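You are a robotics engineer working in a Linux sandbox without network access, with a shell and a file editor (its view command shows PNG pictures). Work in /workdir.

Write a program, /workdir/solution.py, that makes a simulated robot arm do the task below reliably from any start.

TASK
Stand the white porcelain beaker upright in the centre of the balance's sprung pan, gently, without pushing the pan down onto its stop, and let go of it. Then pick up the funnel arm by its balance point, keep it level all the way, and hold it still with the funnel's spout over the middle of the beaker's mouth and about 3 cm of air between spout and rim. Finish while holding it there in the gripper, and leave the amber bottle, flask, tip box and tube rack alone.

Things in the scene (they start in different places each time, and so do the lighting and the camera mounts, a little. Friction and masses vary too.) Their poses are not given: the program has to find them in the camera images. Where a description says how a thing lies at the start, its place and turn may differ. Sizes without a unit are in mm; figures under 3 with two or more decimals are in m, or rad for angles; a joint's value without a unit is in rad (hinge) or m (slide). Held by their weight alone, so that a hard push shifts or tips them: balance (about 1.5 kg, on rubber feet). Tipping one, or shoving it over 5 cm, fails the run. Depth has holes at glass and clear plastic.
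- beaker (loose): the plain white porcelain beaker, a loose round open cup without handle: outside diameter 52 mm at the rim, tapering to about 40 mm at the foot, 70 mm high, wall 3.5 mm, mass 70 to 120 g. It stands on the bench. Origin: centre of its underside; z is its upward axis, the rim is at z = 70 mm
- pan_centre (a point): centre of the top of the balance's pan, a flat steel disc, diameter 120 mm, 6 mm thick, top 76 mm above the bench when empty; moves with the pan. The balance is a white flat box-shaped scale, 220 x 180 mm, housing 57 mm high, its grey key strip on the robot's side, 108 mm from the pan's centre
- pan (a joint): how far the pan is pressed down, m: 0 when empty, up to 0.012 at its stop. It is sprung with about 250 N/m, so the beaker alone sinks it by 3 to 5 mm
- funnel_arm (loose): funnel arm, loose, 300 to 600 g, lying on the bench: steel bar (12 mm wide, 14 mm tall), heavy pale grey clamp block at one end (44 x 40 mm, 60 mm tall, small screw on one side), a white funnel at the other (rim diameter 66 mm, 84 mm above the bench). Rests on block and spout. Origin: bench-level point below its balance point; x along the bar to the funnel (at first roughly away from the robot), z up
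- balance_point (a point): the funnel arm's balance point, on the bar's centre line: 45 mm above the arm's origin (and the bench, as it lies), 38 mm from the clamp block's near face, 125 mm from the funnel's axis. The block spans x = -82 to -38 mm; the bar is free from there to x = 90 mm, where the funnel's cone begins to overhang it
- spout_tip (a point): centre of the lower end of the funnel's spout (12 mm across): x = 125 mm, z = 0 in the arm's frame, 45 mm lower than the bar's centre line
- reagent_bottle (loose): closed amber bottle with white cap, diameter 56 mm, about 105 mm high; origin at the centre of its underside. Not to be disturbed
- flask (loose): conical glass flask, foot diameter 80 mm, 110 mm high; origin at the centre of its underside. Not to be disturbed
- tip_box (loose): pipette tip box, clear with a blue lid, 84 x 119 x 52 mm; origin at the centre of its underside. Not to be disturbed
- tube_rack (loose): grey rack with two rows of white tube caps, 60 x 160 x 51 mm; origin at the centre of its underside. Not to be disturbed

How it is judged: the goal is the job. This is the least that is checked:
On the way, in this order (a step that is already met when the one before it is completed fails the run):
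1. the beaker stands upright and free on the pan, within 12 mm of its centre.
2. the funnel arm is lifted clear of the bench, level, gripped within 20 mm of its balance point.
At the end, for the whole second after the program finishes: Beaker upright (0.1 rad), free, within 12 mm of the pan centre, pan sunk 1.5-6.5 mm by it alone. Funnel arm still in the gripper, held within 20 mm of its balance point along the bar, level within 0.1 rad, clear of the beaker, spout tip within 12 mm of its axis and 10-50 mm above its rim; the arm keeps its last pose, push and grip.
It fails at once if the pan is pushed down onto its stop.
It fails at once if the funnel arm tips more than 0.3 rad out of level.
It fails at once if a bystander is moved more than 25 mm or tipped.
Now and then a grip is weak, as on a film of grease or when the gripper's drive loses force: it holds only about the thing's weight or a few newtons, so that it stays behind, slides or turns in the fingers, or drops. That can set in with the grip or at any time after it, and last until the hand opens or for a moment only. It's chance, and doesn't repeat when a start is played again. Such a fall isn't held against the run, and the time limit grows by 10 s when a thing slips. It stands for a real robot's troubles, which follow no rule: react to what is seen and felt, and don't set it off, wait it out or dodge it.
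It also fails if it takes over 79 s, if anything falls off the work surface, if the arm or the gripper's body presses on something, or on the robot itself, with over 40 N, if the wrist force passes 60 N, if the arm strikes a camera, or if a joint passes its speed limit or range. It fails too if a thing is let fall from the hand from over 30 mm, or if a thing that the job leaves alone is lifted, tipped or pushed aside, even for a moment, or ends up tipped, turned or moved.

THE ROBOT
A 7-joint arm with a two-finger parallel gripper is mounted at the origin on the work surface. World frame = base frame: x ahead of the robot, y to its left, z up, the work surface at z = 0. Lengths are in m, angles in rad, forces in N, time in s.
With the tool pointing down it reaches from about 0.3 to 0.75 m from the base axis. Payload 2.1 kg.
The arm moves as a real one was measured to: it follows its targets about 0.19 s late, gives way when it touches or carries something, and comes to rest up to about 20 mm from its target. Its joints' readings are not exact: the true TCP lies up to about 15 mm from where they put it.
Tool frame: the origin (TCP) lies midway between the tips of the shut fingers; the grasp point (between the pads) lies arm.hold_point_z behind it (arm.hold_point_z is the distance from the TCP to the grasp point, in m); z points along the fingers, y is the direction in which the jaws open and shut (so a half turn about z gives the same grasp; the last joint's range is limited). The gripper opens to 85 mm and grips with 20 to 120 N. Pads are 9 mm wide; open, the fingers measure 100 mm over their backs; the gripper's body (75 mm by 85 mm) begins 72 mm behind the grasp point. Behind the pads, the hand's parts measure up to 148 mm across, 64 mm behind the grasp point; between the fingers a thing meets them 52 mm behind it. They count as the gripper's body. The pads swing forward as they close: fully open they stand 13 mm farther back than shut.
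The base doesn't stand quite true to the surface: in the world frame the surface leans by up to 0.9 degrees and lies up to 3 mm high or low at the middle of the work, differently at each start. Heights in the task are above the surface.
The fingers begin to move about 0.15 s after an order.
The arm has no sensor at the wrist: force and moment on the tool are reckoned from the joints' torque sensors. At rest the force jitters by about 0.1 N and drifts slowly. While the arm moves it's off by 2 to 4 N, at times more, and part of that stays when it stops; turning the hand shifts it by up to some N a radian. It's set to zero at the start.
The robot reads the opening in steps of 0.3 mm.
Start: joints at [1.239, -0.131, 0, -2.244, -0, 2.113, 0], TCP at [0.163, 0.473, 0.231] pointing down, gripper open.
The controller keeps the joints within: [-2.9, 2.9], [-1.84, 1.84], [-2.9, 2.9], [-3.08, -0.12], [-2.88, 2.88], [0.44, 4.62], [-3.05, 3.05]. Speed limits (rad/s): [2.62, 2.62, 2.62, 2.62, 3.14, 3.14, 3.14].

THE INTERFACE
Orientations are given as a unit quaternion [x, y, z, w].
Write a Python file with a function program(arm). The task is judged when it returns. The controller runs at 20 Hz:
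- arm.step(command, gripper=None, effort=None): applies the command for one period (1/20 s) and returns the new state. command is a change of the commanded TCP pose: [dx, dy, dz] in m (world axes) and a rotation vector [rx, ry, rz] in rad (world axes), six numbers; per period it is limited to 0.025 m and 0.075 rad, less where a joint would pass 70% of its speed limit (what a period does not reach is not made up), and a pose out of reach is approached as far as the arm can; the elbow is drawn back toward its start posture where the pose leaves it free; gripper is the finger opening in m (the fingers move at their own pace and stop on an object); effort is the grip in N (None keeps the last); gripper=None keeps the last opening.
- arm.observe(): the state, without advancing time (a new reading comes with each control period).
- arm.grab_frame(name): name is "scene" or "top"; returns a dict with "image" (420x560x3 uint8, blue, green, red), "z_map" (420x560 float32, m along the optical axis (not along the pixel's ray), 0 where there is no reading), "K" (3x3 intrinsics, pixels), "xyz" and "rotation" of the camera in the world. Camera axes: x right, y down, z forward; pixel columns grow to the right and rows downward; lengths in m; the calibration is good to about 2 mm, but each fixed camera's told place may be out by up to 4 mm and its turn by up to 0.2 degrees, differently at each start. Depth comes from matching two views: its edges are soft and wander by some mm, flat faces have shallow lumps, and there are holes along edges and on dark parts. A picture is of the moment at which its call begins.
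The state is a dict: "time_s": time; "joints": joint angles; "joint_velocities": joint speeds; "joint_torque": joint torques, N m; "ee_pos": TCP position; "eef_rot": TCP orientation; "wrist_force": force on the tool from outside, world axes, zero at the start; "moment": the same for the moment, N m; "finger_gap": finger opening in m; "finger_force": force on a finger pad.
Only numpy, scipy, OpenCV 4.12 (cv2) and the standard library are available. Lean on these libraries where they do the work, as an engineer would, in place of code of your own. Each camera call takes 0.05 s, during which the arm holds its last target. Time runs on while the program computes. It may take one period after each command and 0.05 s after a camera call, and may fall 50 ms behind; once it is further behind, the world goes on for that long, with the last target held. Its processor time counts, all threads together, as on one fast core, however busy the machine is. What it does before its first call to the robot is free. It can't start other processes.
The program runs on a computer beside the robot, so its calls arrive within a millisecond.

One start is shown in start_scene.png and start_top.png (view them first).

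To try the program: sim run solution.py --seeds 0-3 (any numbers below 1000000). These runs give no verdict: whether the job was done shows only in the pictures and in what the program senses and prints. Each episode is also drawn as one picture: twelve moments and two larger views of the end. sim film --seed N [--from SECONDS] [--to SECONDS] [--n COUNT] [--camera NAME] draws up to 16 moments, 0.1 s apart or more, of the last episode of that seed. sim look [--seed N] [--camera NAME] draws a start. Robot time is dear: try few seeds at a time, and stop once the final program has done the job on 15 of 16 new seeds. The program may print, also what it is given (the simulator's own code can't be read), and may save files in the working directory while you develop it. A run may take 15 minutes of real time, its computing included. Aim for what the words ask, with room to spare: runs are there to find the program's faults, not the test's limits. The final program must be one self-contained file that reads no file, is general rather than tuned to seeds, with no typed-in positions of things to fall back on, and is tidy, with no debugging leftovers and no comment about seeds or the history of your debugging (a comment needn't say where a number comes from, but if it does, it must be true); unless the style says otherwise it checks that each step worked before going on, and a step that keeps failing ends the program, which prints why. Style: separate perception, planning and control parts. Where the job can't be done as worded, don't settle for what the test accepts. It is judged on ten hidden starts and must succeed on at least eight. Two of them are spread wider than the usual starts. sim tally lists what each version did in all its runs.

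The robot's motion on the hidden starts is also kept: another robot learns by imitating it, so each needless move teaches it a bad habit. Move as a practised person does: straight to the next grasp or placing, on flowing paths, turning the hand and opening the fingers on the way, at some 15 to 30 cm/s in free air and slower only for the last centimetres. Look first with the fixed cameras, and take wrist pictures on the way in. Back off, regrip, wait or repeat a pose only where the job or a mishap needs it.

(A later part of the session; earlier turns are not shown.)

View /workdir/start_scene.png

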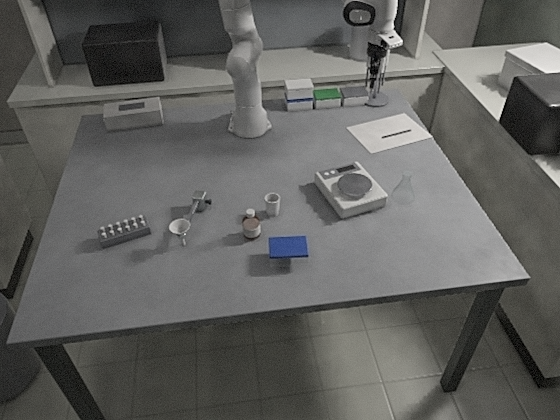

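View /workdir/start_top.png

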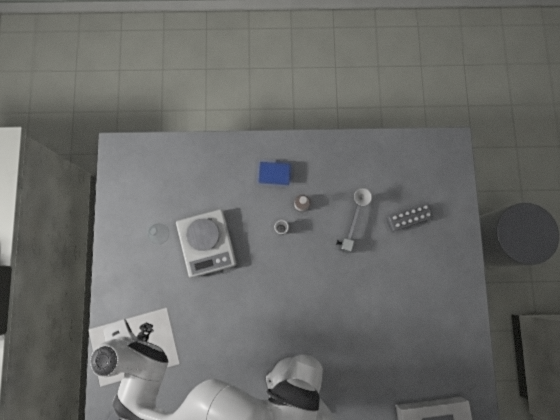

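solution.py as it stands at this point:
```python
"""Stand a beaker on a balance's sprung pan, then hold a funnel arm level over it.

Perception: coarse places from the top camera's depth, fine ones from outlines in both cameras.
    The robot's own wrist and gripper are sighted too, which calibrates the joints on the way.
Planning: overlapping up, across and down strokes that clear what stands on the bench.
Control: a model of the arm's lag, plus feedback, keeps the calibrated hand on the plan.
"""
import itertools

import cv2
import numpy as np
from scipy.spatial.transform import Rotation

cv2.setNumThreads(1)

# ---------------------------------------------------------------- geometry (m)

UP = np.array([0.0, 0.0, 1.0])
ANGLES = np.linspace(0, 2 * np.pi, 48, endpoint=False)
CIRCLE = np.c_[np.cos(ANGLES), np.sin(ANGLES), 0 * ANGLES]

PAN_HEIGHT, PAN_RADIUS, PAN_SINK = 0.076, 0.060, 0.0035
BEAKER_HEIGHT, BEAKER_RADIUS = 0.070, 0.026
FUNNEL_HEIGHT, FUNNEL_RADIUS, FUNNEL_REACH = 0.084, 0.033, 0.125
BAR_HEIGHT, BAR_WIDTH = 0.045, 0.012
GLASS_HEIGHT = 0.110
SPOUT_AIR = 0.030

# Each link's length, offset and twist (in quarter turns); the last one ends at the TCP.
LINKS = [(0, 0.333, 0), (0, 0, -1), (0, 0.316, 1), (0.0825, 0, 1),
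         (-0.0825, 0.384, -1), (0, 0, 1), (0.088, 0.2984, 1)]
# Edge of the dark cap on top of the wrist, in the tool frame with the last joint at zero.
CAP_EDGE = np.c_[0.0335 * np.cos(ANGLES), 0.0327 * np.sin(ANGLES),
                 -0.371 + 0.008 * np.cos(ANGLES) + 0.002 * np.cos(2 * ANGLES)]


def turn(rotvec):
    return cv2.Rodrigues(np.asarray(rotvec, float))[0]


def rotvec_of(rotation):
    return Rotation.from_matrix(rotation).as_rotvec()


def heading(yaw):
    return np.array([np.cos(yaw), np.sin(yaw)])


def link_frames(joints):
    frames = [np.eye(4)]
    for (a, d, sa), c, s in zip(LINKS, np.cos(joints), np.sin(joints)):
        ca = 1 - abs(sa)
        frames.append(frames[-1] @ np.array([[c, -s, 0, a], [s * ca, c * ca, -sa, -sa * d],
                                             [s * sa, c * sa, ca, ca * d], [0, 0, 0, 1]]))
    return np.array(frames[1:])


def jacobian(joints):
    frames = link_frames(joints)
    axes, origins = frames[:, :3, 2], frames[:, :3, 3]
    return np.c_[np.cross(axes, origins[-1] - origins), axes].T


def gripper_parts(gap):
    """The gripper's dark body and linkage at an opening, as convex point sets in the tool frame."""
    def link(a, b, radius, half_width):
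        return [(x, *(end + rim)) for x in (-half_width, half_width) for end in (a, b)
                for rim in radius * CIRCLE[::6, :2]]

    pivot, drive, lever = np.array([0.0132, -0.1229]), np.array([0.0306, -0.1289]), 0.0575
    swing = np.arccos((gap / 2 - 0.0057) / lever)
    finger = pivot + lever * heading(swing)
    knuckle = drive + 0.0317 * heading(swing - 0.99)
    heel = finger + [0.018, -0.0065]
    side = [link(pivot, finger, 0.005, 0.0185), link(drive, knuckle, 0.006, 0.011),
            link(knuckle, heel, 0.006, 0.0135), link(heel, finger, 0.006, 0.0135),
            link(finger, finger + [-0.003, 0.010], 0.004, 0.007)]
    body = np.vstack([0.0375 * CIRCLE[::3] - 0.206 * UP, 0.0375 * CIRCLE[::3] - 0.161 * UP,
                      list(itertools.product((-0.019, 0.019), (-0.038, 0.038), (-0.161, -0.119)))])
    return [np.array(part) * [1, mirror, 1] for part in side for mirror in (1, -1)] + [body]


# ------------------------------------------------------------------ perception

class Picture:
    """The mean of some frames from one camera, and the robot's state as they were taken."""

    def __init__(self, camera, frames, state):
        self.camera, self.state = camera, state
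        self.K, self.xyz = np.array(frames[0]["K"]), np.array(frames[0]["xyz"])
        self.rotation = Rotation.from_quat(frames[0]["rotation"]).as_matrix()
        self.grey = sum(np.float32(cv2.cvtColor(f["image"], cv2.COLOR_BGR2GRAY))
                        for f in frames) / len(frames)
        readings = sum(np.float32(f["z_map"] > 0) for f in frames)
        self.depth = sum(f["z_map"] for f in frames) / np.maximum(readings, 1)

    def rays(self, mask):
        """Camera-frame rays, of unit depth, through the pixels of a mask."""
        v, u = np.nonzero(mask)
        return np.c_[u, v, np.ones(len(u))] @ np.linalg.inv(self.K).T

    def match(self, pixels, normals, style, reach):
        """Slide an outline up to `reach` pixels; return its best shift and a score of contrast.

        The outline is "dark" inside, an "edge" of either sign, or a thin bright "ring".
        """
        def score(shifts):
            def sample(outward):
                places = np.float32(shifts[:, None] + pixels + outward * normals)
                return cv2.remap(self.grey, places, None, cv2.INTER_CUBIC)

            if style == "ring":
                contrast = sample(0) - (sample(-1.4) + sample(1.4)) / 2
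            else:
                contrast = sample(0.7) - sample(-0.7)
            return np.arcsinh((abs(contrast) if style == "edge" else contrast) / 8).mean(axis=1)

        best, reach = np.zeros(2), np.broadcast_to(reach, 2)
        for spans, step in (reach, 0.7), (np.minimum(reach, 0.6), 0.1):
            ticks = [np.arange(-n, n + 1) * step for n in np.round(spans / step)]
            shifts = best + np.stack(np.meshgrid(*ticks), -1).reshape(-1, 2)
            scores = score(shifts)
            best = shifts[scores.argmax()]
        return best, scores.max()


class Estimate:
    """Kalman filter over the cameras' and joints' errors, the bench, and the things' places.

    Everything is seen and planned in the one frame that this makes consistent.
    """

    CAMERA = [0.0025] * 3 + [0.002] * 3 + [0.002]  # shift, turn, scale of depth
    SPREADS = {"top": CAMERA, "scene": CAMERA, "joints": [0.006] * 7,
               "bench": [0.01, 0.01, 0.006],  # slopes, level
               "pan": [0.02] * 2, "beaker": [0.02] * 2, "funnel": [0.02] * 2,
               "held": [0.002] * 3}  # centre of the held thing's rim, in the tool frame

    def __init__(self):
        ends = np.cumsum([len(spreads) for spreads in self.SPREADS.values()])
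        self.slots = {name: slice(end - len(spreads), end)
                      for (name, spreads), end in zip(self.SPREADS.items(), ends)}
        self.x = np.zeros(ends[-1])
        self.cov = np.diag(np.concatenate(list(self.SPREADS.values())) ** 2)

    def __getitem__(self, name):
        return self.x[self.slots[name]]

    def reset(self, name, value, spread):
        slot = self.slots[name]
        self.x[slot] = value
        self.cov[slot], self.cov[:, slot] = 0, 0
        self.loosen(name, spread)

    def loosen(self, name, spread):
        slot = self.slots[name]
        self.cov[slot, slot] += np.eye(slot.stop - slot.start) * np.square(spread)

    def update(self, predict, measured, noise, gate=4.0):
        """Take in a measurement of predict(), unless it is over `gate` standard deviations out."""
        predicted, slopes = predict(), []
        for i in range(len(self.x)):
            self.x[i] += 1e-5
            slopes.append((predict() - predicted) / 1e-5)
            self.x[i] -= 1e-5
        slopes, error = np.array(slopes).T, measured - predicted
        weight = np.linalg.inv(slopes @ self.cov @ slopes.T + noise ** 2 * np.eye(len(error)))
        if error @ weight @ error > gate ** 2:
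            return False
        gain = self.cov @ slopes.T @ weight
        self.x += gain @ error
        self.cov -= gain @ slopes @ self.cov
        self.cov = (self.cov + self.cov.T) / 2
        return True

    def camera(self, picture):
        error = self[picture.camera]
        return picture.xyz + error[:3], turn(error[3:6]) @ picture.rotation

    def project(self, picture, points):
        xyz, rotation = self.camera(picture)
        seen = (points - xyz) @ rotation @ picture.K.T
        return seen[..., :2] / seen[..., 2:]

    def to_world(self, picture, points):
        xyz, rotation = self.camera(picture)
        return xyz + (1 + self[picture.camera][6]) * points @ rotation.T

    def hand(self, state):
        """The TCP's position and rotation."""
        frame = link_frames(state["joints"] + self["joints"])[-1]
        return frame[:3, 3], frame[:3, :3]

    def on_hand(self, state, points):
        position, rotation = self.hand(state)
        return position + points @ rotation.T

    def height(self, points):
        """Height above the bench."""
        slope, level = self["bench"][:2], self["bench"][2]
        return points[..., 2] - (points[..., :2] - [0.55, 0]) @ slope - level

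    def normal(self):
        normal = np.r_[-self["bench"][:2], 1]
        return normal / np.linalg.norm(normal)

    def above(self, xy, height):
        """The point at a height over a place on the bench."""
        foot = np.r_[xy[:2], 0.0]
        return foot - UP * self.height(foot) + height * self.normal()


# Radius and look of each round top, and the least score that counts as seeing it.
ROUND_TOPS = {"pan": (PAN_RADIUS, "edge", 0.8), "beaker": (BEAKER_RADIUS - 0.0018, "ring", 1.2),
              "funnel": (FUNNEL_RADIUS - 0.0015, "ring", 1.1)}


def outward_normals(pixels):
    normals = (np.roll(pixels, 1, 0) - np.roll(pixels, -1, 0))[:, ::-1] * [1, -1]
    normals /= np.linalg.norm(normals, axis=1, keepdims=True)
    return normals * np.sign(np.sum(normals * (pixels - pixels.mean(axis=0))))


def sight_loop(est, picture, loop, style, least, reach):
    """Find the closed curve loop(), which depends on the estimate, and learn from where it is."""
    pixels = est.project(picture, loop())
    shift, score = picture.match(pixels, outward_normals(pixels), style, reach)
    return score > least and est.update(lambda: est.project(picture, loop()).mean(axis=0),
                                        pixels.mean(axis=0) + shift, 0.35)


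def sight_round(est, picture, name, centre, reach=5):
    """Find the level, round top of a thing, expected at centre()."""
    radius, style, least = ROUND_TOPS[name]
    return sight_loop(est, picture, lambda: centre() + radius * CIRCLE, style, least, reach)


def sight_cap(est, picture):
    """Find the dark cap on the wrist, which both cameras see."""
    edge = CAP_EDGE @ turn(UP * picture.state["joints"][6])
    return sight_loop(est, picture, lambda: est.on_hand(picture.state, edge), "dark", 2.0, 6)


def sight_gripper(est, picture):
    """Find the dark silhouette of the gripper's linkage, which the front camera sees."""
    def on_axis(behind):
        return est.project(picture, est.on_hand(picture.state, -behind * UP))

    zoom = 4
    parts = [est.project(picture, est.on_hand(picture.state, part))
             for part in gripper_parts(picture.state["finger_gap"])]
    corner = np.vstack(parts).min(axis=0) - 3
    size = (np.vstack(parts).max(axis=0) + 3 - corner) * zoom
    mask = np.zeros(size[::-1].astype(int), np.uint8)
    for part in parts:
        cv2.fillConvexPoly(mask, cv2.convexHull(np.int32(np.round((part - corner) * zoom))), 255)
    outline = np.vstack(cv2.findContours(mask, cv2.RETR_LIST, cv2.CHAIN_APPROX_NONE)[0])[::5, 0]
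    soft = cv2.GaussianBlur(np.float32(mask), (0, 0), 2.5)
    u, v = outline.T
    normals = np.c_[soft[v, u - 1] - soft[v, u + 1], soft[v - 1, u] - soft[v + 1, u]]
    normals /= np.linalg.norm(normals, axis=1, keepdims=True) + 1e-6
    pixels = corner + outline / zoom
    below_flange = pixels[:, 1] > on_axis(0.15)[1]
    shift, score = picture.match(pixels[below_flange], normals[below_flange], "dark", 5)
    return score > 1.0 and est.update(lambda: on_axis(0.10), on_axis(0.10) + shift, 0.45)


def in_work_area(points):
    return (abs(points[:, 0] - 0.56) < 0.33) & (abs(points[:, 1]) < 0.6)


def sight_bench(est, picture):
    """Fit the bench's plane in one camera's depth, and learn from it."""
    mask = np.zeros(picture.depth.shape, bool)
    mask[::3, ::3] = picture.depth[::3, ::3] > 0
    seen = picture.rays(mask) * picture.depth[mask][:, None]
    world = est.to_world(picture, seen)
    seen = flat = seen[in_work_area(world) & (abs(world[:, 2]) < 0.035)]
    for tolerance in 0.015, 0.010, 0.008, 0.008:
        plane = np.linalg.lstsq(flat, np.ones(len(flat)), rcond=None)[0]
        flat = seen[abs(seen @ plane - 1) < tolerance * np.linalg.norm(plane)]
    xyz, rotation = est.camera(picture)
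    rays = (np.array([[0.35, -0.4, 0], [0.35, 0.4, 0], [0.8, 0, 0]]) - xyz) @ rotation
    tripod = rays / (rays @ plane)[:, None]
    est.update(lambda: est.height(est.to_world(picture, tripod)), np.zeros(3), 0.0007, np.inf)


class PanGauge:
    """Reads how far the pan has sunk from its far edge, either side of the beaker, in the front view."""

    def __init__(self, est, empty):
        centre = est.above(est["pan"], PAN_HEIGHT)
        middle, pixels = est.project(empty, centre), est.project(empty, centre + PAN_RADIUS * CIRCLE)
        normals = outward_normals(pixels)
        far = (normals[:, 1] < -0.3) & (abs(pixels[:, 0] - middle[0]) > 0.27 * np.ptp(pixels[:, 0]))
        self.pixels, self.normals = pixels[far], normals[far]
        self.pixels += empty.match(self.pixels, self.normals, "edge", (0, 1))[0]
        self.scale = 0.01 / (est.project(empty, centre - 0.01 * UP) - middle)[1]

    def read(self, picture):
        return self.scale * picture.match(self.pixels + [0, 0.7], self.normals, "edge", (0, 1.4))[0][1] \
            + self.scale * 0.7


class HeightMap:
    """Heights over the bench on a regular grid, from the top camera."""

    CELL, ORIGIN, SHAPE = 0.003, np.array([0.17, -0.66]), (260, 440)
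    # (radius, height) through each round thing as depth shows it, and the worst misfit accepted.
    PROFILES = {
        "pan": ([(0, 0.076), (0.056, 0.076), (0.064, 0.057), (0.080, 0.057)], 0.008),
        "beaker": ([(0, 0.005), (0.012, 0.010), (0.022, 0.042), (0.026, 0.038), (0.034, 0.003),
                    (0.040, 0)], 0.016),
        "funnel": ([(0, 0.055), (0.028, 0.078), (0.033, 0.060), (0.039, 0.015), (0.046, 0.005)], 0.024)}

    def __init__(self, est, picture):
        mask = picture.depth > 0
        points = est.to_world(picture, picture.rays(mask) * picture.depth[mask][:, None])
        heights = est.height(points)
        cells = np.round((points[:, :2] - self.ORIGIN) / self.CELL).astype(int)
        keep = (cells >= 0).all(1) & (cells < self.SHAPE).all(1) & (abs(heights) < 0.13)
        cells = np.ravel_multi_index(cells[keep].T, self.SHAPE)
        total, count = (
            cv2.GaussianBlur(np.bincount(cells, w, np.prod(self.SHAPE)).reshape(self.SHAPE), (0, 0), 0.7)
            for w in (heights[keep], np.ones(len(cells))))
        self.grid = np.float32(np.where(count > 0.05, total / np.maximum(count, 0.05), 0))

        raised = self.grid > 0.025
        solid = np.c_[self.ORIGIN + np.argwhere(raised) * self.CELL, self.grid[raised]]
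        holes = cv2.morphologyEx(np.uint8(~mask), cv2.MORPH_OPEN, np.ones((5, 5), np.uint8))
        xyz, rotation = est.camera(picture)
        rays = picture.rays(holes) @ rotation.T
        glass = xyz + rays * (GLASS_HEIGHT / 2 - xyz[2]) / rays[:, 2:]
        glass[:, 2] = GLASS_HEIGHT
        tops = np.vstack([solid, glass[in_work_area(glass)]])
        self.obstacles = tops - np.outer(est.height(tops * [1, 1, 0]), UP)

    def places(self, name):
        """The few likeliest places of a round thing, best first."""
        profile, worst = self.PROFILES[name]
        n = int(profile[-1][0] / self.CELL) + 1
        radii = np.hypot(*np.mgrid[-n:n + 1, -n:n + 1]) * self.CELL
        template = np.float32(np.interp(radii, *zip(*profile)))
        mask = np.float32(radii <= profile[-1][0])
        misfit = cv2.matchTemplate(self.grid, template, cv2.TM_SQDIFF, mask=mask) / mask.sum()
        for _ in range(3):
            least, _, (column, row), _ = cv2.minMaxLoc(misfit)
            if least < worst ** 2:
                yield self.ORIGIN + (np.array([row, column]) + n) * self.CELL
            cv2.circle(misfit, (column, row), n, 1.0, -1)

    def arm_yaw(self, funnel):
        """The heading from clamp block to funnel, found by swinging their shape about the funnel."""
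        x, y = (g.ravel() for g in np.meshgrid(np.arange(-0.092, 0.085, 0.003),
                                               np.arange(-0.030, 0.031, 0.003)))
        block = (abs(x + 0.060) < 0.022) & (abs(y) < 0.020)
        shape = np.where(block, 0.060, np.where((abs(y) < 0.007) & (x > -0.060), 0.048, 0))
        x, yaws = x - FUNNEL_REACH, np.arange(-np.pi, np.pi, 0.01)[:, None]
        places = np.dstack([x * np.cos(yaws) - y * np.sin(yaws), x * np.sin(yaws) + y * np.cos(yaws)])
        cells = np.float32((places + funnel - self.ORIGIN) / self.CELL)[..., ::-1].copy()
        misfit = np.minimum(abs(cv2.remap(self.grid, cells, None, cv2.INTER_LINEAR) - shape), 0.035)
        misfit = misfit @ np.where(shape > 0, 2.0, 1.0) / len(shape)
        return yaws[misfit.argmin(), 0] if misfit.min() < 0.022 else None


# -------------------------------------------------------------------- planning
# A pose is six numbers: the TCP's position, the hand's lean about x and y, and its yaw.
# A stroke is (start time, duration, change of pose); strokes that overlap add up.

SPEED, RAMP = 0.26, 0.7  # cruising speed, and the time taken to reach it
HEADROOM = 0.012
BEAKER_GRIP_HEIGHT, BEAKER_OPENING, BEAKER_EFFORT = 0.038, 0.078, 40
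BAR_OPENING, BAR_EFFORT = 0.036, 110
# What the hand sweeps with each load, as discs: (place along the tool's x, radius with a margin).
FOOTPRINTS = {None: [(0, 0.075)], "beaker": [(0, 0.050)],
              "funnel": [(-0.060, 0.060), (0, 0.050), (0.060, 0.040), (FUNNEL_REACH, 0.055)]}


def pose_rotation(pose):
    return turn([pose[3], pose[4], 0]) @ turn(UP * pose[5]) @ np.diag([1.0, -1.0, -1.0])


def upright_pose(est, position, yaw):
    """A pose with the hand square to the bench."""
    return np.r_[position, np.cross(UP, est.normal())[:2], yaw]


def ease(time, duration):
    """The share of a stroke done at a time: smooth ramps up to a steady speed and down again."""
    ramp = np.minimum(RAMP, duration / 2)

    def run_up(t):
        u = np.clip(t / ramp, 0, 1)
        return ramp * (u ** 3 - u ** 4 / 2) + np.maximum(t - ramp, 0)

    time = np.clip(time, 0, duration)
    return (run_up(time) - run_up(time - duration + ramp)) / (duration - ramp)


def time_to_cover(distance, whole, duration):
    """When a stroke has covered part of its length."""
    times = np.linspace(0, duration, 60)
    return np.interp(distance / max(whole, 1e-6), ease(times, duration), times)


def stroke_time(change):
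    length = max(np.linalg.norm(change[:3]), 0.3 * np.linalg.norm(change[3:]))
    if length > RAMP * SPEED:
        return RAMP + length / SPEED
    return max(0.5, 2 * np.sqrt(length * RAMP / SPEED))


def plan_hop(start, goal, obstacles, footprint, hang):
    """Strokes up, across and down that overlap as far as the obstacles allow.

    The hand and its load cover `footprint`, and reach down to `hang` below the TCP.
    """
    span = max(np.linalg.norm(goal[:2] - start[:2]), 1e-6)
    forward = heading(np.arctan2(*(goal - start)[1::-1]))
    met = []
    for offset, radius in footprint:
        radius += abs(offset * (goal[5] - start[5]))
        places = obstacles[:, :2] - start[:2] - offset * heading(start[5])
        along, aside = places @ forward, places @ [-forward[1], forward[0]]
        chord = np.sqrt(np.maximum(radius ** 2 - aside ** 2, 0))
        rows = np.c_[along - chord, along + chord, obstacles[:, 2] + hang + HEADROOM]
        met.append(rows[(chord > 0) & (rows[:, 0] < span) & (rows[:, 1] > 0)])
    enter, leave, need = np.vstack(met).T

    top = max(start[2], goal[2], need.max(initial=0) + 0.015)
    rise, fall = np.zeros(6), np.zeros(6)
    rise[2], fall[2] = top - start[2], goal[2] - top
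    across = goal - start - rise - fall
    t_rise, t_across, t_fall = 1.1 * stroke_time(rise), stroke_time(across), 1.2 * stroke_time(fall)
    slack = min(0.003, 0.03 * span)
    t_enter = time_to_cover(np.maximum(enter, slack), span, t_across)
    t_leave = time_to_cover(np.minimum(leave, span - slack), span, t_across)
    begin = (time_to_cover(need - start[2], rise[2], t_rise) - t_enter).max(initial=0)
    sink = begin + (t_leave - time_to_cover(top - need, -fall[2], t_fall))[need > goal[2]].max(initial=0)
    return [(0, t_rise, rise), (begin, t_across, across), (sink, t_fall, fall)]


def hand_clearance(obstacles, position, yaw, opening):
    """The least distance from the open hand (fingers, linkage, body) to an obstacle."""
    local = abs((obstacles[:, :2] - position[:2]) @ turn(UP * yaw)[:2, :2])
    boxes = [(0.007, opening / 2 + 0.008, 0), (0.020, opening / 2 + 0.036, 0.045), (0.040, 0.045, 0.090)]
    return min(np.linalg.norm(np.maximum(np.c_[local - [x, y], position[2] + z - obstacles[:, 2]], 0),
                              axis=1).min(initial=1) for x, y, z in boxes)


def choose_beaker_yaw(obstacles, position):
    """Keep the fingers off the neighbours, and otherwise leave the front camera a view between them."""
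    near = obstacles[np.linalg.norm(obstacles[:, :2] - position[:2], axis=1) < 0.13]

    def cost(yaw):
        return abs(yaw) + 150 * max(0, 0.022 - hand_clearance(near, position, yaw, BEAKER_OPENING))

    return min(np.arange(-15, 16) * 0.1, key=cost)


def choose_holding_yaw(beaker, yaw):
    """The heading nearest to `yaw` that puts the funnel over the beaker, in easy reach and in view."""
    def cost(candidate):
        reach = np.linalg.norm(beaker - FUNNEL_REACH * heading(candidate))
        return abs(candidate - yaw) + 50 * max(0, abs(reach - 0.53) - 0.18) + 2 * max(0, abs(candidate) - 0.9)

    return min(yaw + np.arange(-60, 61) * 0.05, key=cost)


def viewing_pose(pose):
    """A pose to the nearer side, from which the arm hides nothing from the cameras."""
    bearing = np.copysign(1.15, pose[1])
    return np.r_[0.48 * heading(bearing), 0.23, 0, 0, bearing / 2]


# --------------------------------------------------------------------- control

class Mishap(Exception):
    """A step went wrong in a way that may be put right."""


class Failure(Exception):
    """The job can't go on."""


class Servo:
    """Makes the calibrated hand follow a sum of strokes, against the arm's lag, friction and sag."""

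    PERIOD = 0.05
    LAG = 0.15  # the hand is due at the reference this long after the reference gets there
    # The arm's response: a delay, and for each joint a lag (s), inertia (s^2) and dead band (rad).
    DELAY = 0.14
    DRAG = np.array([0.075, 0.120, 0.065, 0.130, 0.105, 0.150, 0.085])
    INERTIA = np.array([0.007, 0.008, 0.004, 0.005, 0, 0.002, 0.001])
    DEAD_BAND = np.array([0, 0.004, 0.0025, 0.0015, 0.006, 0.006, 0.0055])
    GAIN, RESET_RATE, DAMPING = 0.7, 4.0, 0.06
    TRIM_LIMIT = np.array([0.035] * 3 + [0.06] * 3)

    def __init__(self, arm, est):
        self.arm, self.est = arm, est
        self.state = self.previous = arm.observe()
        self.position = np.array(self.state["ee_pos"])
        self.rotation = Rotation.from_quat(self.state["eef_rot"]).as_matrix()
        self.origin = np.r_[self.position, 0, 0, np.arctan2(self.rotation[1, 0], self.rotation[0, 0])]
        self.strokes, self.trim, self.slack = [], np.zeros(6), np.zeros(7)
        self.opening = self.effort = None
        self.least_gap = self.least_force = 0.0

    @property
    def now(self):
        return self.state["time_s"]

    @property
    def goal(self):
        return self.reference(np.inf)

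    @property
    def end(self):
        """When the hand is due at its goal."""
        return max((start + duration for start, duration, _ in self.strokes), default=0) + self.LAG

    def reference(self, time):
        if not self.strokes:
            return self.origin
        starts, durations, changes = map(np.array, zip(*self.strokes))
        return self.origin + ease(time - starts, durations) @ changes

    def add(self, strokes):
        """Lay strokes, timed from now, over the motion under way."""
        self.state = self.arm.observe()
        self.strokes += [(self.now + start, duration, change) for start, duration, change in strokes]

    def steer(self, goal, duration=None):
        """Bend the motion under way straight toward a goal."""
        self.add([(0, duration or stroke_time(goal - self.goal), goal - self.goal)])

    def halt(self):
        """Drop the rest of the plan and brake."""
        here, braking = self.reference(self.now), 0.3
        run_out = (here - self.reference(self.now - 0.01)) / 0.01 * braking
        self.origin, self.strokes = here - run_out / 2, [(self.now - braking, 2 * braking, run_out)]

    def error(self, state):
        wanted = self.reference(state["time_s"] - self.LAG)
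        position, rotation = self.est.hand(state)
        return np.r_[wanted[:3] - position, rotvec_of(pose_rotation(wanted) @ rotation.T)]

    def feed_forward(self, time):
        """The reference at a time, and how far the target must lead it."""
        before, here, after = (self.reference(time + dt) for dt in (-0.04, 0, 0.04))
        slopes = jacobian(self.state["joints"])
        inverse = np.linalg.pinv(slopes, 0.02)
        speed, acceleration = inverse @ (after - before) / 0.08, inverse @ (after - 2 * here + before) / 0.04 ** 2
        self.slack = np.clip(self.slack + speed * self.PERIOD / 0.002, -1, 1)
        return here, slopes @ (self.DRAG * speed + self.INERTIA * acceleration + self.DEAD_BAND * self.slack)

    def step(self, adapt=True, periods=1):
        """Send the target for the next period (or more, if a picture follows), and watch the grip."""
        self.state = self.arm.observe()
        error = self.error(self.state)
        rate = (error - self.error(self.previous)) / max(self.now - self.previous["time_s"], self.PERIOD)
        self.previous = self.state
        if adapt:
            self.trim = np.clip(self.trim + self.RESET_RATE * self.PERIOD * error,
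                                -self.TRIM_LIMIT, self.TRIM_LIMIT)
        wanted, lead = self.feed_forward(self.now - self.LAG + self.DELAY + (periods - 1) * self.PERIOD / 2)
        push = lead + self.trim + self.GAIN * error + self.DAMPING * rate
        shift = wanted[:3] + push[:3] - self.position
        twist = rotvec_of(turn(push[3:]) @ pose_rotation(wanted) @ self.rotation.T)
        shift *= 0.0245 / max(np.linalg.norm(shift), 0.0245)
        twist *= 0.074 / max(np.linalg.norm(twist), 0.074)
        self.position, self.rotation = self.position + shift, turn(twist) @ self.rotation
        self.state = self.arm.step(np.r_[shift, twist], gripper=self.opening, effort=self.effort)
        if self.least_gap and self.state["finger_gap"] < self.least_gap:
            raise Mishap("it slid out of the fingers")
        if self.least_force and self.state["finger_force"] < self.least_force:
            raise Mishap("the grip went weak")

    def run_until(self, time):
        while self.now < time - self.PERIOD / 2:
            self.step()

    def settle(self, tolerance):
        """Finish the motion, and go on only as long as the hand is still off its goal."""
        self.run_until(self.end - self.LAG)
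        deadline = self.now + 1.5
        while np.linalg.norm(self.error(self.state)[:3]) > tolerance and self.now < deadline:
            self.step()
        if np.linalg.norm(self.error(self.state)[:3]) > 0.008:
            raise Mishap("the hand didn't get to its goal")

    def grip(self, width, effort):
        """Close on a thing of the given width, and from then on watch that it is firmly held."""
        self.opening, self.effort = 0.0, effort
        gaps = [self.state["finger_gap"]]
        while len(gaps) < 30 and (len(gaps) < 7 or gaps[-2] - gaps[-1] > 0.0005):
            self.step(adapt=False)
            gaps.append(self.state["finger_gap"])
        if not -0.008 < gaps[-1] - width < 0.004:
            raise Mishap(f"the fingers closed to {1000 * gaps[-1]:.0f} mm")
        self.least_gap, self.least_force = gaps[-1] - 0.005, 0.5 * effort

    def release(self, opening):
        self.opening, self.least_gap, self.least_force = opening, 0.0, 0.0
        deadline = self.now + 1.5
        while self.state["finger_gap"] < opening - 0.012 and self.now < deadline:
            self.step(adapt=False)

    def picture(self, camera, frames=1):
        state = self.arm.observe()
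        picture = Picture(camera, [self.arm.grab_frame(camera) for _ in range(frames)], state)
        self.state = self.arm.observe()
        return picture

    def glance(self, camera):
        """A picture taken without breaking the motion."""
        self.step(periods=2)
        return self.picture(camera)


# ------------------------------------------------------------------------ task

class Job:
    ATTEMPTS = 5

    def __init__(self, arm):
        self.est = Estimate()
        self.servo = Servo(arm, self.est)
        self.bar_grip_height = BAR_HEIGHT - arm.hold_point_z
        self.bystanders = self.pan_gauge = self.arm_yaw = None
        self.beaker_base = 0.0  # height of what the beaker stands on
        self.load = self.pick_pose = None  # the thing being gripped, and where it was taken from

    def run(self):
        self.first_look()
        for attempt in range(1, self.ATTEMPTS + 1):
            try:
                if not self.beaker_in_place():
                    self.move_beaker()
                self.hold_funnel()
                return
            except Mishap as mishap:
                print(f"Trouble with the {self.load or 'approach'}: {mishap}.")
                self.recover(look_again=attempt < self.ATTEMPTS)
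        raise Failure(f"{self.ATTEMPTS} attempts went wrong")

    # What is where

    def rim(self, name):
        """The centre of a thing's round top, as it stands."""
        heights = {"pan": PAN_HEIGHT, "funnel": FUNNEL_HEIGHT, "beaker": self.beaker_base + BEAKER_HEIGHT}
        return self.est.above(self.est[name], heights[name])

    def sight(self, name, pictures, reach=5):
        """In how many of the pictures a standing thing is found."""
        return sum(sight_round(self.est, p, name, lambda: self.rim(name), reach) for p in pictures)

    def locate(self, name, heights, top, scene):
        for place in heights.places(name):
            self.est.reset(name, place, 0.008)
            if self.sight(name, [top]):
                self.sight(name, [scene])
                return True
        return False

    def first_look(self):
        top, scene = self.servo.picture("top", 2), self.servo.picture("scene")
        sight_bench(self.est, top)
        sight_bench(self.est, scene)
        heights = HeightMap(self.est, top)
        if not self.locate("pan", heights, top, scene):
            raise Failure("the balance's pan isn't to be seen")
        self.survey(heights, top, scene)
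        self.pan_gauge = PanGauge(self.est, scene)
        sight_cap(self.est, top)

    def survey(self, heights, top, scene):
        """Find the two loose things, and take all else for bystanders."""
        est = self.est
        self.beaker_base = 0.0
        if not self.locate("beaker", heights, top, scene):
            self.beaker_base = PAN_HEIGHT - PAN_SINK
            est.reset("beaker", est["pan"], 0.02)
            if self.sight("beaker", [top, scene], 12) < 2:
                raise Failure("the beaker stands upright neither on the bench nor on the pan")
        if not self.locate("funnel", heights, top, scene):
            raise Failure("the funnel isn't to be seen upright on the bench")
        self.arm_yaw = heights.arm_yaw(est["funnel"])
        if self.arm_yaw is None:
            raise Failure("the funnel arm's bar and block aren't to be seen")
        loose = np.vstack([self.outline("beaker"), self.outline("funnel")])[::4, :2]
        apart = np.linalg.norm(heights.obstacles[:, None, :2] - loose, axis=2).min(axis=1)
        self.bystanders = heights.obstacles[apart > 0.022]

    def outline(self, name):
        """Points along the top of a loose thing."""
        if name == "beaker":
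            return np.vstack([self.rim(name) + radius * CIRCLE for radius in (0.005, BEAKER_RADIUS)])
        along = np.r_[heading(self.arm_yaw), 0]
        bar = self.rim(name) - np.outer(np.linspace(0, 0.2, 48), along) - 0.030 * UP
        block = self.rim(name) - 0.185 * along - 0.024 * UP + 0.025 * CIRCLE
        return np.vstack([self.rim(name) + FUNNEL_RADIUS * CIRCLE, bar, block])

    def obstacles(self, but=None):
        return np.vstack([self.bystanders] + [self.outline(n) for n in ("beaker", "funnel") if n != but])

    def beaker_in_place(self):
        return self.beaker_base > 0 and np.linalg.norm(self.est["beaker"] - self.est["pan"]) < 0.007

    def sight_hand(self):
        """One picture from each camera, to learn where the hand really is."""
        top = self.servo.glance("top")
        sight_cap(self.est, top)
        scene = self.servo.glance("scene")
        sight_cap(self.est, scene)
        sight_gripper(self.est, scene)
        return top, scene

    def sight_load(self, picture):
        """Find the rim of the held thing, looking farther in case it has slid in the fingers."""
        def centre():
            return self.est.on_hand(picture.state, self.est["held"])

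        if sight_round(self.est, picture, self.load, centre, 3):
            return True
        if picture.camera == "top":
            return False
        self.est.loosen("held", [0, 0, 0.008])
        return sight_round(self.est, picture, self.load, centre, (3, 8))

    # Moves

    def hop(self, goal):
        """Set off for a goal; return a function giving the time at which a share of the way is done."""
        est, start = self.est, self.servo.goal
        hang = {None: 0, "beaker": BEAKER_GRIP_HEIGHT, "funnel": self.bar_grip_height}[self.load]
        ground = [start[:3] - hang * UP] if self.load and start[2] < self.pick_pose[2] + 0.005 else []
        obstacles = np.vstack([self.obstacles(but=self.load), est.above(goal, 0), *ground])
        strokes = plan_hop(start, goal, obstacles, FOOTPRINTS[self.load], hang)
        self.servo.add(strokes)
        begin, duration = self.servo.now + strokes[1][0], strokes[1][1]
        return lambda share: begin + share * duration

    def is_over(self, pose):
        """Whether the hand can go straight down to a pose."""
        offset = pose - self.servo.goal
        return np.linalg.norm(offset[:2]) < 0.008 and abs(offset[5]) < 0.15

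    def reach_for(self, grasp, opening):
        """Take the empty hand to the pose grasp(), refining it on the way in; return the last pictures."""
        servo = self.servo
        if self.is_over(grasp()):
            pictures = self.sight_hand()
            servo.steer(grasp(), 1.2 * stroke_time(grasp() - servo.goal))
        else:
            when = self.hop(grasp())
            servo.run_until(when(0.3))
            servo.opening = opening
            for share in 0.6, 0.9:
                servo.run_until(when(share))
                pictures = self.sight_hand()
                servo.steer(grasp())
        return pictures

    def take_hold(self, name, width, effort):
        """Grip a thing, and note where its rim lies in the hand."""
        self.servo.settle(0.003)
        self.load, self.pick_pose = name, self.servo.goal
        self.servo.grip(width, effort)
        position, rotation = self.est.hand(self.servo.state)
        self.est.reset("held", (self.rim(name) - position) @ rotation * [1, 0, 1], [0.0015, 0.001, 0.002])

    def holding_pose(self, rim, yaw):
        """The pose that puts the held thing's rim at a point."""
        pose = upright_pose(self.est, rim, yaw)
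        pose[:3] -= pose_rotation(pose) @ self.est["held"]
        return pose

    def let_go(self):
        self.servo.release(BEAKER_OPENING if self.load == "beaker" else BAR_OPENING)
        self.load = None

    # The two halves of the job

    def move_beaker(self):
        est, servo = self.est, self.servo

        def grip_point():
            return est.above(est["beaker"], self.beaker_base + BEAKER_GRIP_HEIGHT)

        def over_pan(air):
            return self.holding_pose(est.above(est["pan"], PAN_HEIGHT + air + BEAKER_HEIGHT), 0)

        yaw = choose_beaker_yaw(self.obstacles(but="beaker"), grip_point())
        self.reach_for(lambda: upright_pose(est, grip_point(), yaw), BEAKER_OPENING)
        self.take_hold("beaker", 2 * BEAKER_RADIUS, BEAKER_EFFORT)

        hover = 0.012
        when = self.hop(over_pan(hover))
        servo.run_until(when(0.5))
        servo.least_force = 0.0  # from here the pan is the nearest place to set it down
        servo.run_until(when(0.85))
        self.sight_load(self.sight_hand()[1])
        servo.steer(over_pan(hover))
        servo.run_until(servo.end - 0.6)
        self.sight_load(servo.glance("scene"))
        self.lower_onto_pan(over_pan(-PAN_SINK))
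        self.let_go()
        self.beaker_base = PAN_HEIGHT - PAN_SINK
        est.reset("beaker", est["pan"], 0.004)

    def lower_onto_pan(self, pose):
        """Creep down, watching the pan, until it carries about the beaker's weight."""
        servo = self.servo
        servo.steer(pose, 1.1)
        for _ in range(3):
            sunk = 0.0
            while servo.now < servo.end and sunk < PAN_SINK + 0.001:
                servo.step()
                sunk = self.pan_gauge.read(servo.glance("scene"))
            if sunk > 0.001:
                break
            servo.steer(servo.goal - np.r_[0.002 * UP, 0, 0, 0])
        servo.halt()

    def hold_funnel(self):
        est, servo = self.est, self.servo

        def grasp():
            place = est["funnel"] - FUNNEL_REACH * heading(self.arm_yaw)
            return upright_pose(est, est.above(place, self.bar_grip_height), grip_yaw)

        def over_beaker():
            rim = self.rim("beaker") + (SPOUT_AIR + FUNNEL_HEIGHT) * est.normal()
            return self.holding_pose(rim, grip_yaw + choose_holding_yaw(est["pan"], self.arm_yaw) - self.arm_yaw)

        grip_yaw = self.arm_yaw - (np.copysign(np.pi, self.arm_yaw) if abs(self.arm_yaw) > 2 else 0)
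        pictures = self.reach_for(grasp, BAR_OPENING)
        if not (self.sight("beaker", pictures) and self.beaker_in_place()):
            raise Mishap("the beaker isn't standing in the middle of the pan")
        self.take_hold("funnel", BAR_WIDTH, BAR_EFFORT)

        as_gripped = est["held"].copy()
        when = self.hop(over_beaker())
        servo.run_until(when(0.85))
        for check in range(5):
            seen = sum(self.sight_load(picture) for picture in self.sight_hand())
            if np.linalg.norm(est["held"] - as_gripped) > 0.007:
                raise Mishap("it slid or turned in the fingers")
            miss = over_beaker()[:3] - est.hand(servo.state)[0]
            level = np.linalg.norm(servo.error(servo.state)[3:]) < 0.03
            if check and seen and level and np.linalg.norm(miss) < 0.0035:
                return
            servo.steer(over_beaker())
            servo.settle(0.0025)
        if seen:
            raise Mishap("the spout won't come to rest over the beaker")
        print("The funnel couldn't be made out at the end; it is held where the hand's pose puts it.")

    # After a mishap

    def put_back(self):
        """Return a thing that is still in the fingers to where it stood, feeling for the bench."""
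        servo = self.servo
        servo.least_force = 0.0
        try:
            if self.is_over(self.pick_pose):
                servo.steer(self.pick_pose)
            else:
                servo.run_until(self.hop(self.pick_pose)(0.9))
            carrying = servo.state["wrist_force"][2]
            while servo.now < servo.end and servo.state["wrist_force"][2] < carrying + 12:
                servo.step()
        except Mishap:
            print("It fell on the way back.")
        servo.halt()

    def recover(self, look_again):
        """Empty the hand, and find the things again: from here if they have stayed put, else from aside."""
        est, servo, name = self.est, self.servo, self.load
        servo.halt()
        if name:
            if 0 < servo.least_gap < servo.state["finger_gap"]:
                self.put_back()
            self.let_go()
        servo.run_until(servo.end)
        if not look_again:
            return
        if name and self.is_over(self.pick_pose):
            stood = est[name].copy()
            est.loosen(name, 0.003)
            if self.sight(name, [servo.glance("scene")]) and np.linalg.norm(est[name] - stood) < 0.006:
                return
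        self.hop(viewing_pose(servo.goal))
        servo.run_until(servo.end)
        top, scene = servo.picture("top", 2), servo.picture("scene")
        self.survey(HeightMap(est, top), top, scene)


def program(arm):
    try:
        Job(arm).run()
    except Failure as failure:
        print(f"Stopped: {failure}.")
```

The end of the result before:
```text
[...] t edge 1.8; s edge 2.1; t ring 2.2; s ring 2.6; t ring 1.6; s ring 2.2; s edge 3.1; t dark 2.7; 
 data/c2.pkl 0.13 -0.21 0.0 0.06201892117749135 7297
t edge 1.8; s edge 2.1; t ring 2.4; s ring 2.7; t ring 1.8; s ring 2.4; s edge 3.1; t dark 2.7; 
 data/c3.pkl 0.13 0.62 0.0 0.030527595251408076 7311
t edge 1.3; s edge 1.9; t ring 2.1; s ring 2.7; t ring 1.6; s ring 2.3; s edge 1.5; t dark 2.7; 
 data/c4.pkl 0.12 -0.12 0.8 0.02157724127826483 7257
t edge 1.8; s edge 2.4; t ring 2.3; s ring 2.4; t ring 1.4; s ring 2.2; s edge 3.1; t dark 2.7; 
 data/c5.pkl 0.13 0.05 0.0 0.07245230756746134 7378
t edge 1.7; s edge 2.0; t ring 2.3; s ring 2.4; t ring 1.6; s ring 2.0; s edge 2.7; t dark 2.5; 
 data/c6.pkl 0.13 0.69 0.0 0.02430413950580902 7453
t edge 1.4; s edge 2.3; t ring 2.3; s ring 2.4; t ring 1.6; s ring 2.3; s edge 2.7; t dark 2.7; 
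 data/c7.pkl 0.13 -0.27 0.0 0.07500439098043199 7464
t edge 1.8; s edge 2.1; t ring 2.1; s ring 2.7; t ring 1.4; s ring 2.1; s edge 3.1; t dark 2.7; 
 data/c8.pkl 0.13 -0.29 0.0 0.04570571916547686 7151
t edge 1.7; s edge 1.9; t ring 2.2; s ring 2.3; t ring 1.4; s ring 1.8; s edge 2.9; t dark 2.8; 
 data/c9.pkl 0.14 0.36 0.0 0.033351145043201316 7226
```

```bash
cd /workdir; python3 - <<'E'
s=open('solution.py').read()
s=s.replace('''            if self.sight(name, [top]):
                self.sight(name, [scene])
                return True
''','''            if self.sight(name, [top, scene]):
                return True
''')
open('solution.py','w').write(s)
E
cat solution.py hook.py > dev.py; sim run dev.py --seeds 6-9
```

```text
seed 6: ran (16.18 s, 0.23 s of it while the program computed)
  peaks (forces smoothed over 0.04 s; joint_speed as a share of its limit): {'wrist_N': 6.85, 'joint_speed': 0.43}
  printed:
    3.7 grip beaker yaw 0.80 clear 22 [613.1 -94.9] gap 49.3 [ -2.9  -0.  -31.8]
    10.9 grip funnel yaw -0.12 clear 169 [ 473.  -169.1] gap 7.7 [125.5   0.  -58.1]
    T 14.6 held [125.1  -0.6 -57.9] beaker-pan [-3.3  1. ] err rms [2.  1.7 2.  5.5 4.8 4.1] max [ 5.1  5.2  9.8 14.8 13.4 12.2] sink [ 1.3 -0.9  1.3  1.3  1.3  1.8 -2.7 -2.7 -3.1  6.2] end 1.8
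    unseen: 
    runs/3732043.pkl
seed 7: ran (19.6 s, 0.15 s of it while the program computed)
  peaks (forces smoothed over 0.04 s; joint_speed as a share of its limit): {'wrist_N': 7.82, 'joint_speed': 0.32}
  printed:
    3.9 grip beaker yaw 0.00 clear 24 [ 628.3 -171.1] gap 50.2 [ -3.6  -0.  -32. ]
    12.9 grip funnel yaw 0.68 clear 69 [ 457.6 -342.8] gap 7.7 [123.4  -0.  -56.3]
    T 18.1 held [123.1   0.1 -56. ] beaker-pan [ 0.5 -0.1] err rms [2.3 2.1 1.7 5.4 4.1 2.6] max [ 7.2  6.9  8.5 13.5 11.1  9.4] sink [ 0.   0.4  0.4 -0.9  0.4  0.4  3.9  1.7  3.5] end 3.1
    unseen: 16.6t/ring48:0.5,0.1,f0.7 17.9t/ring48:0.0,0.4,f0.9
    runs/3039212.pkl
seed 8: ran (17.42 s, 0.17 s of it while the program computed)
  peaks (forces smoothed over 0.04 s; joint_speed as a share of its limit): {'wrist_N': 7.43, 'joint_speed': 0.33}
  printed:
    3.1 grip beaker yaw 0.00 clear 77 [483.   -5.4] gap 49.0 [ -2.3   0.  -32.1]
    11.3 grip funnel yaw -0.26 clear 126 [ 514.4 -193.2] gap 7.7 [124.1   0.  -58.8]
    T 15.9 held [123.9   1.4 -59. ] beaker-pan [-1.1 -0.9] err rms [2.1 2.1 1.8 5.2 5.6 3.6] max [10.2  6.7  8.6 14.9 14.3 14.4] sink [0.  0.  0.  0.  0.  2.2 2.2 3.1 3.6] end 3.1
    unseen: 15.2s/dark48:-0.5,0.7,f1.8 15.9s/dark48:-0.4,0.7,f1.9
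    runs/3556395.pkl
seed 9: ran (23.86 s, 0.26 s of it while the program computed)
  peaks (forces smoothed over 0.04 s; joint_speed as a share of its limit): {'wrist_N': 7.22, 'joint_speed': 0.37}
  printed:
    3.1 grip beaker yaw 0.00 clear 66 [512.7  42.7] gap 50.5 [ -2.1   0.  -31.7]
    10.5 grip funnel yaw -0.10 clear 107 [ 490.7 -212.5] gap 7.7 [125.8   0.  -57.7]
    Trouble with the funnel: it slid out of the fingers.
    17.5 grip funnel yaw -0.10 clear 118 [ 495.5 -199.9] gap 7.7 [124.2  -0.  -57.8]
    T 22.4 held [123.5   1.3 -58. ] beaker-pan [1.4 0. ] err rms [2.3 2.  2.4 4.3 4.8 3.8] max [ 8.3  7.6  9.6 14.7 14.4 15. ] sink [0.4 0.4 0.4 1.3 1.3 2.6 3.5 3.9 5.2] end 3.5
    unseen: 16.8s/dark48:-0.1,0.4,f2.0
    runs/3427345.pkl
seed 6 drawn, picture: /workdir/pics/film_24_6.png
seed 7 drawn, picture: /workdir/pics/film_24_7.png
seed 8 drawn, picture: /workdir/pics/film_24_8.png
seed 9 drawn, picture: /workdir/pics/film_24_9.png
4 run
```

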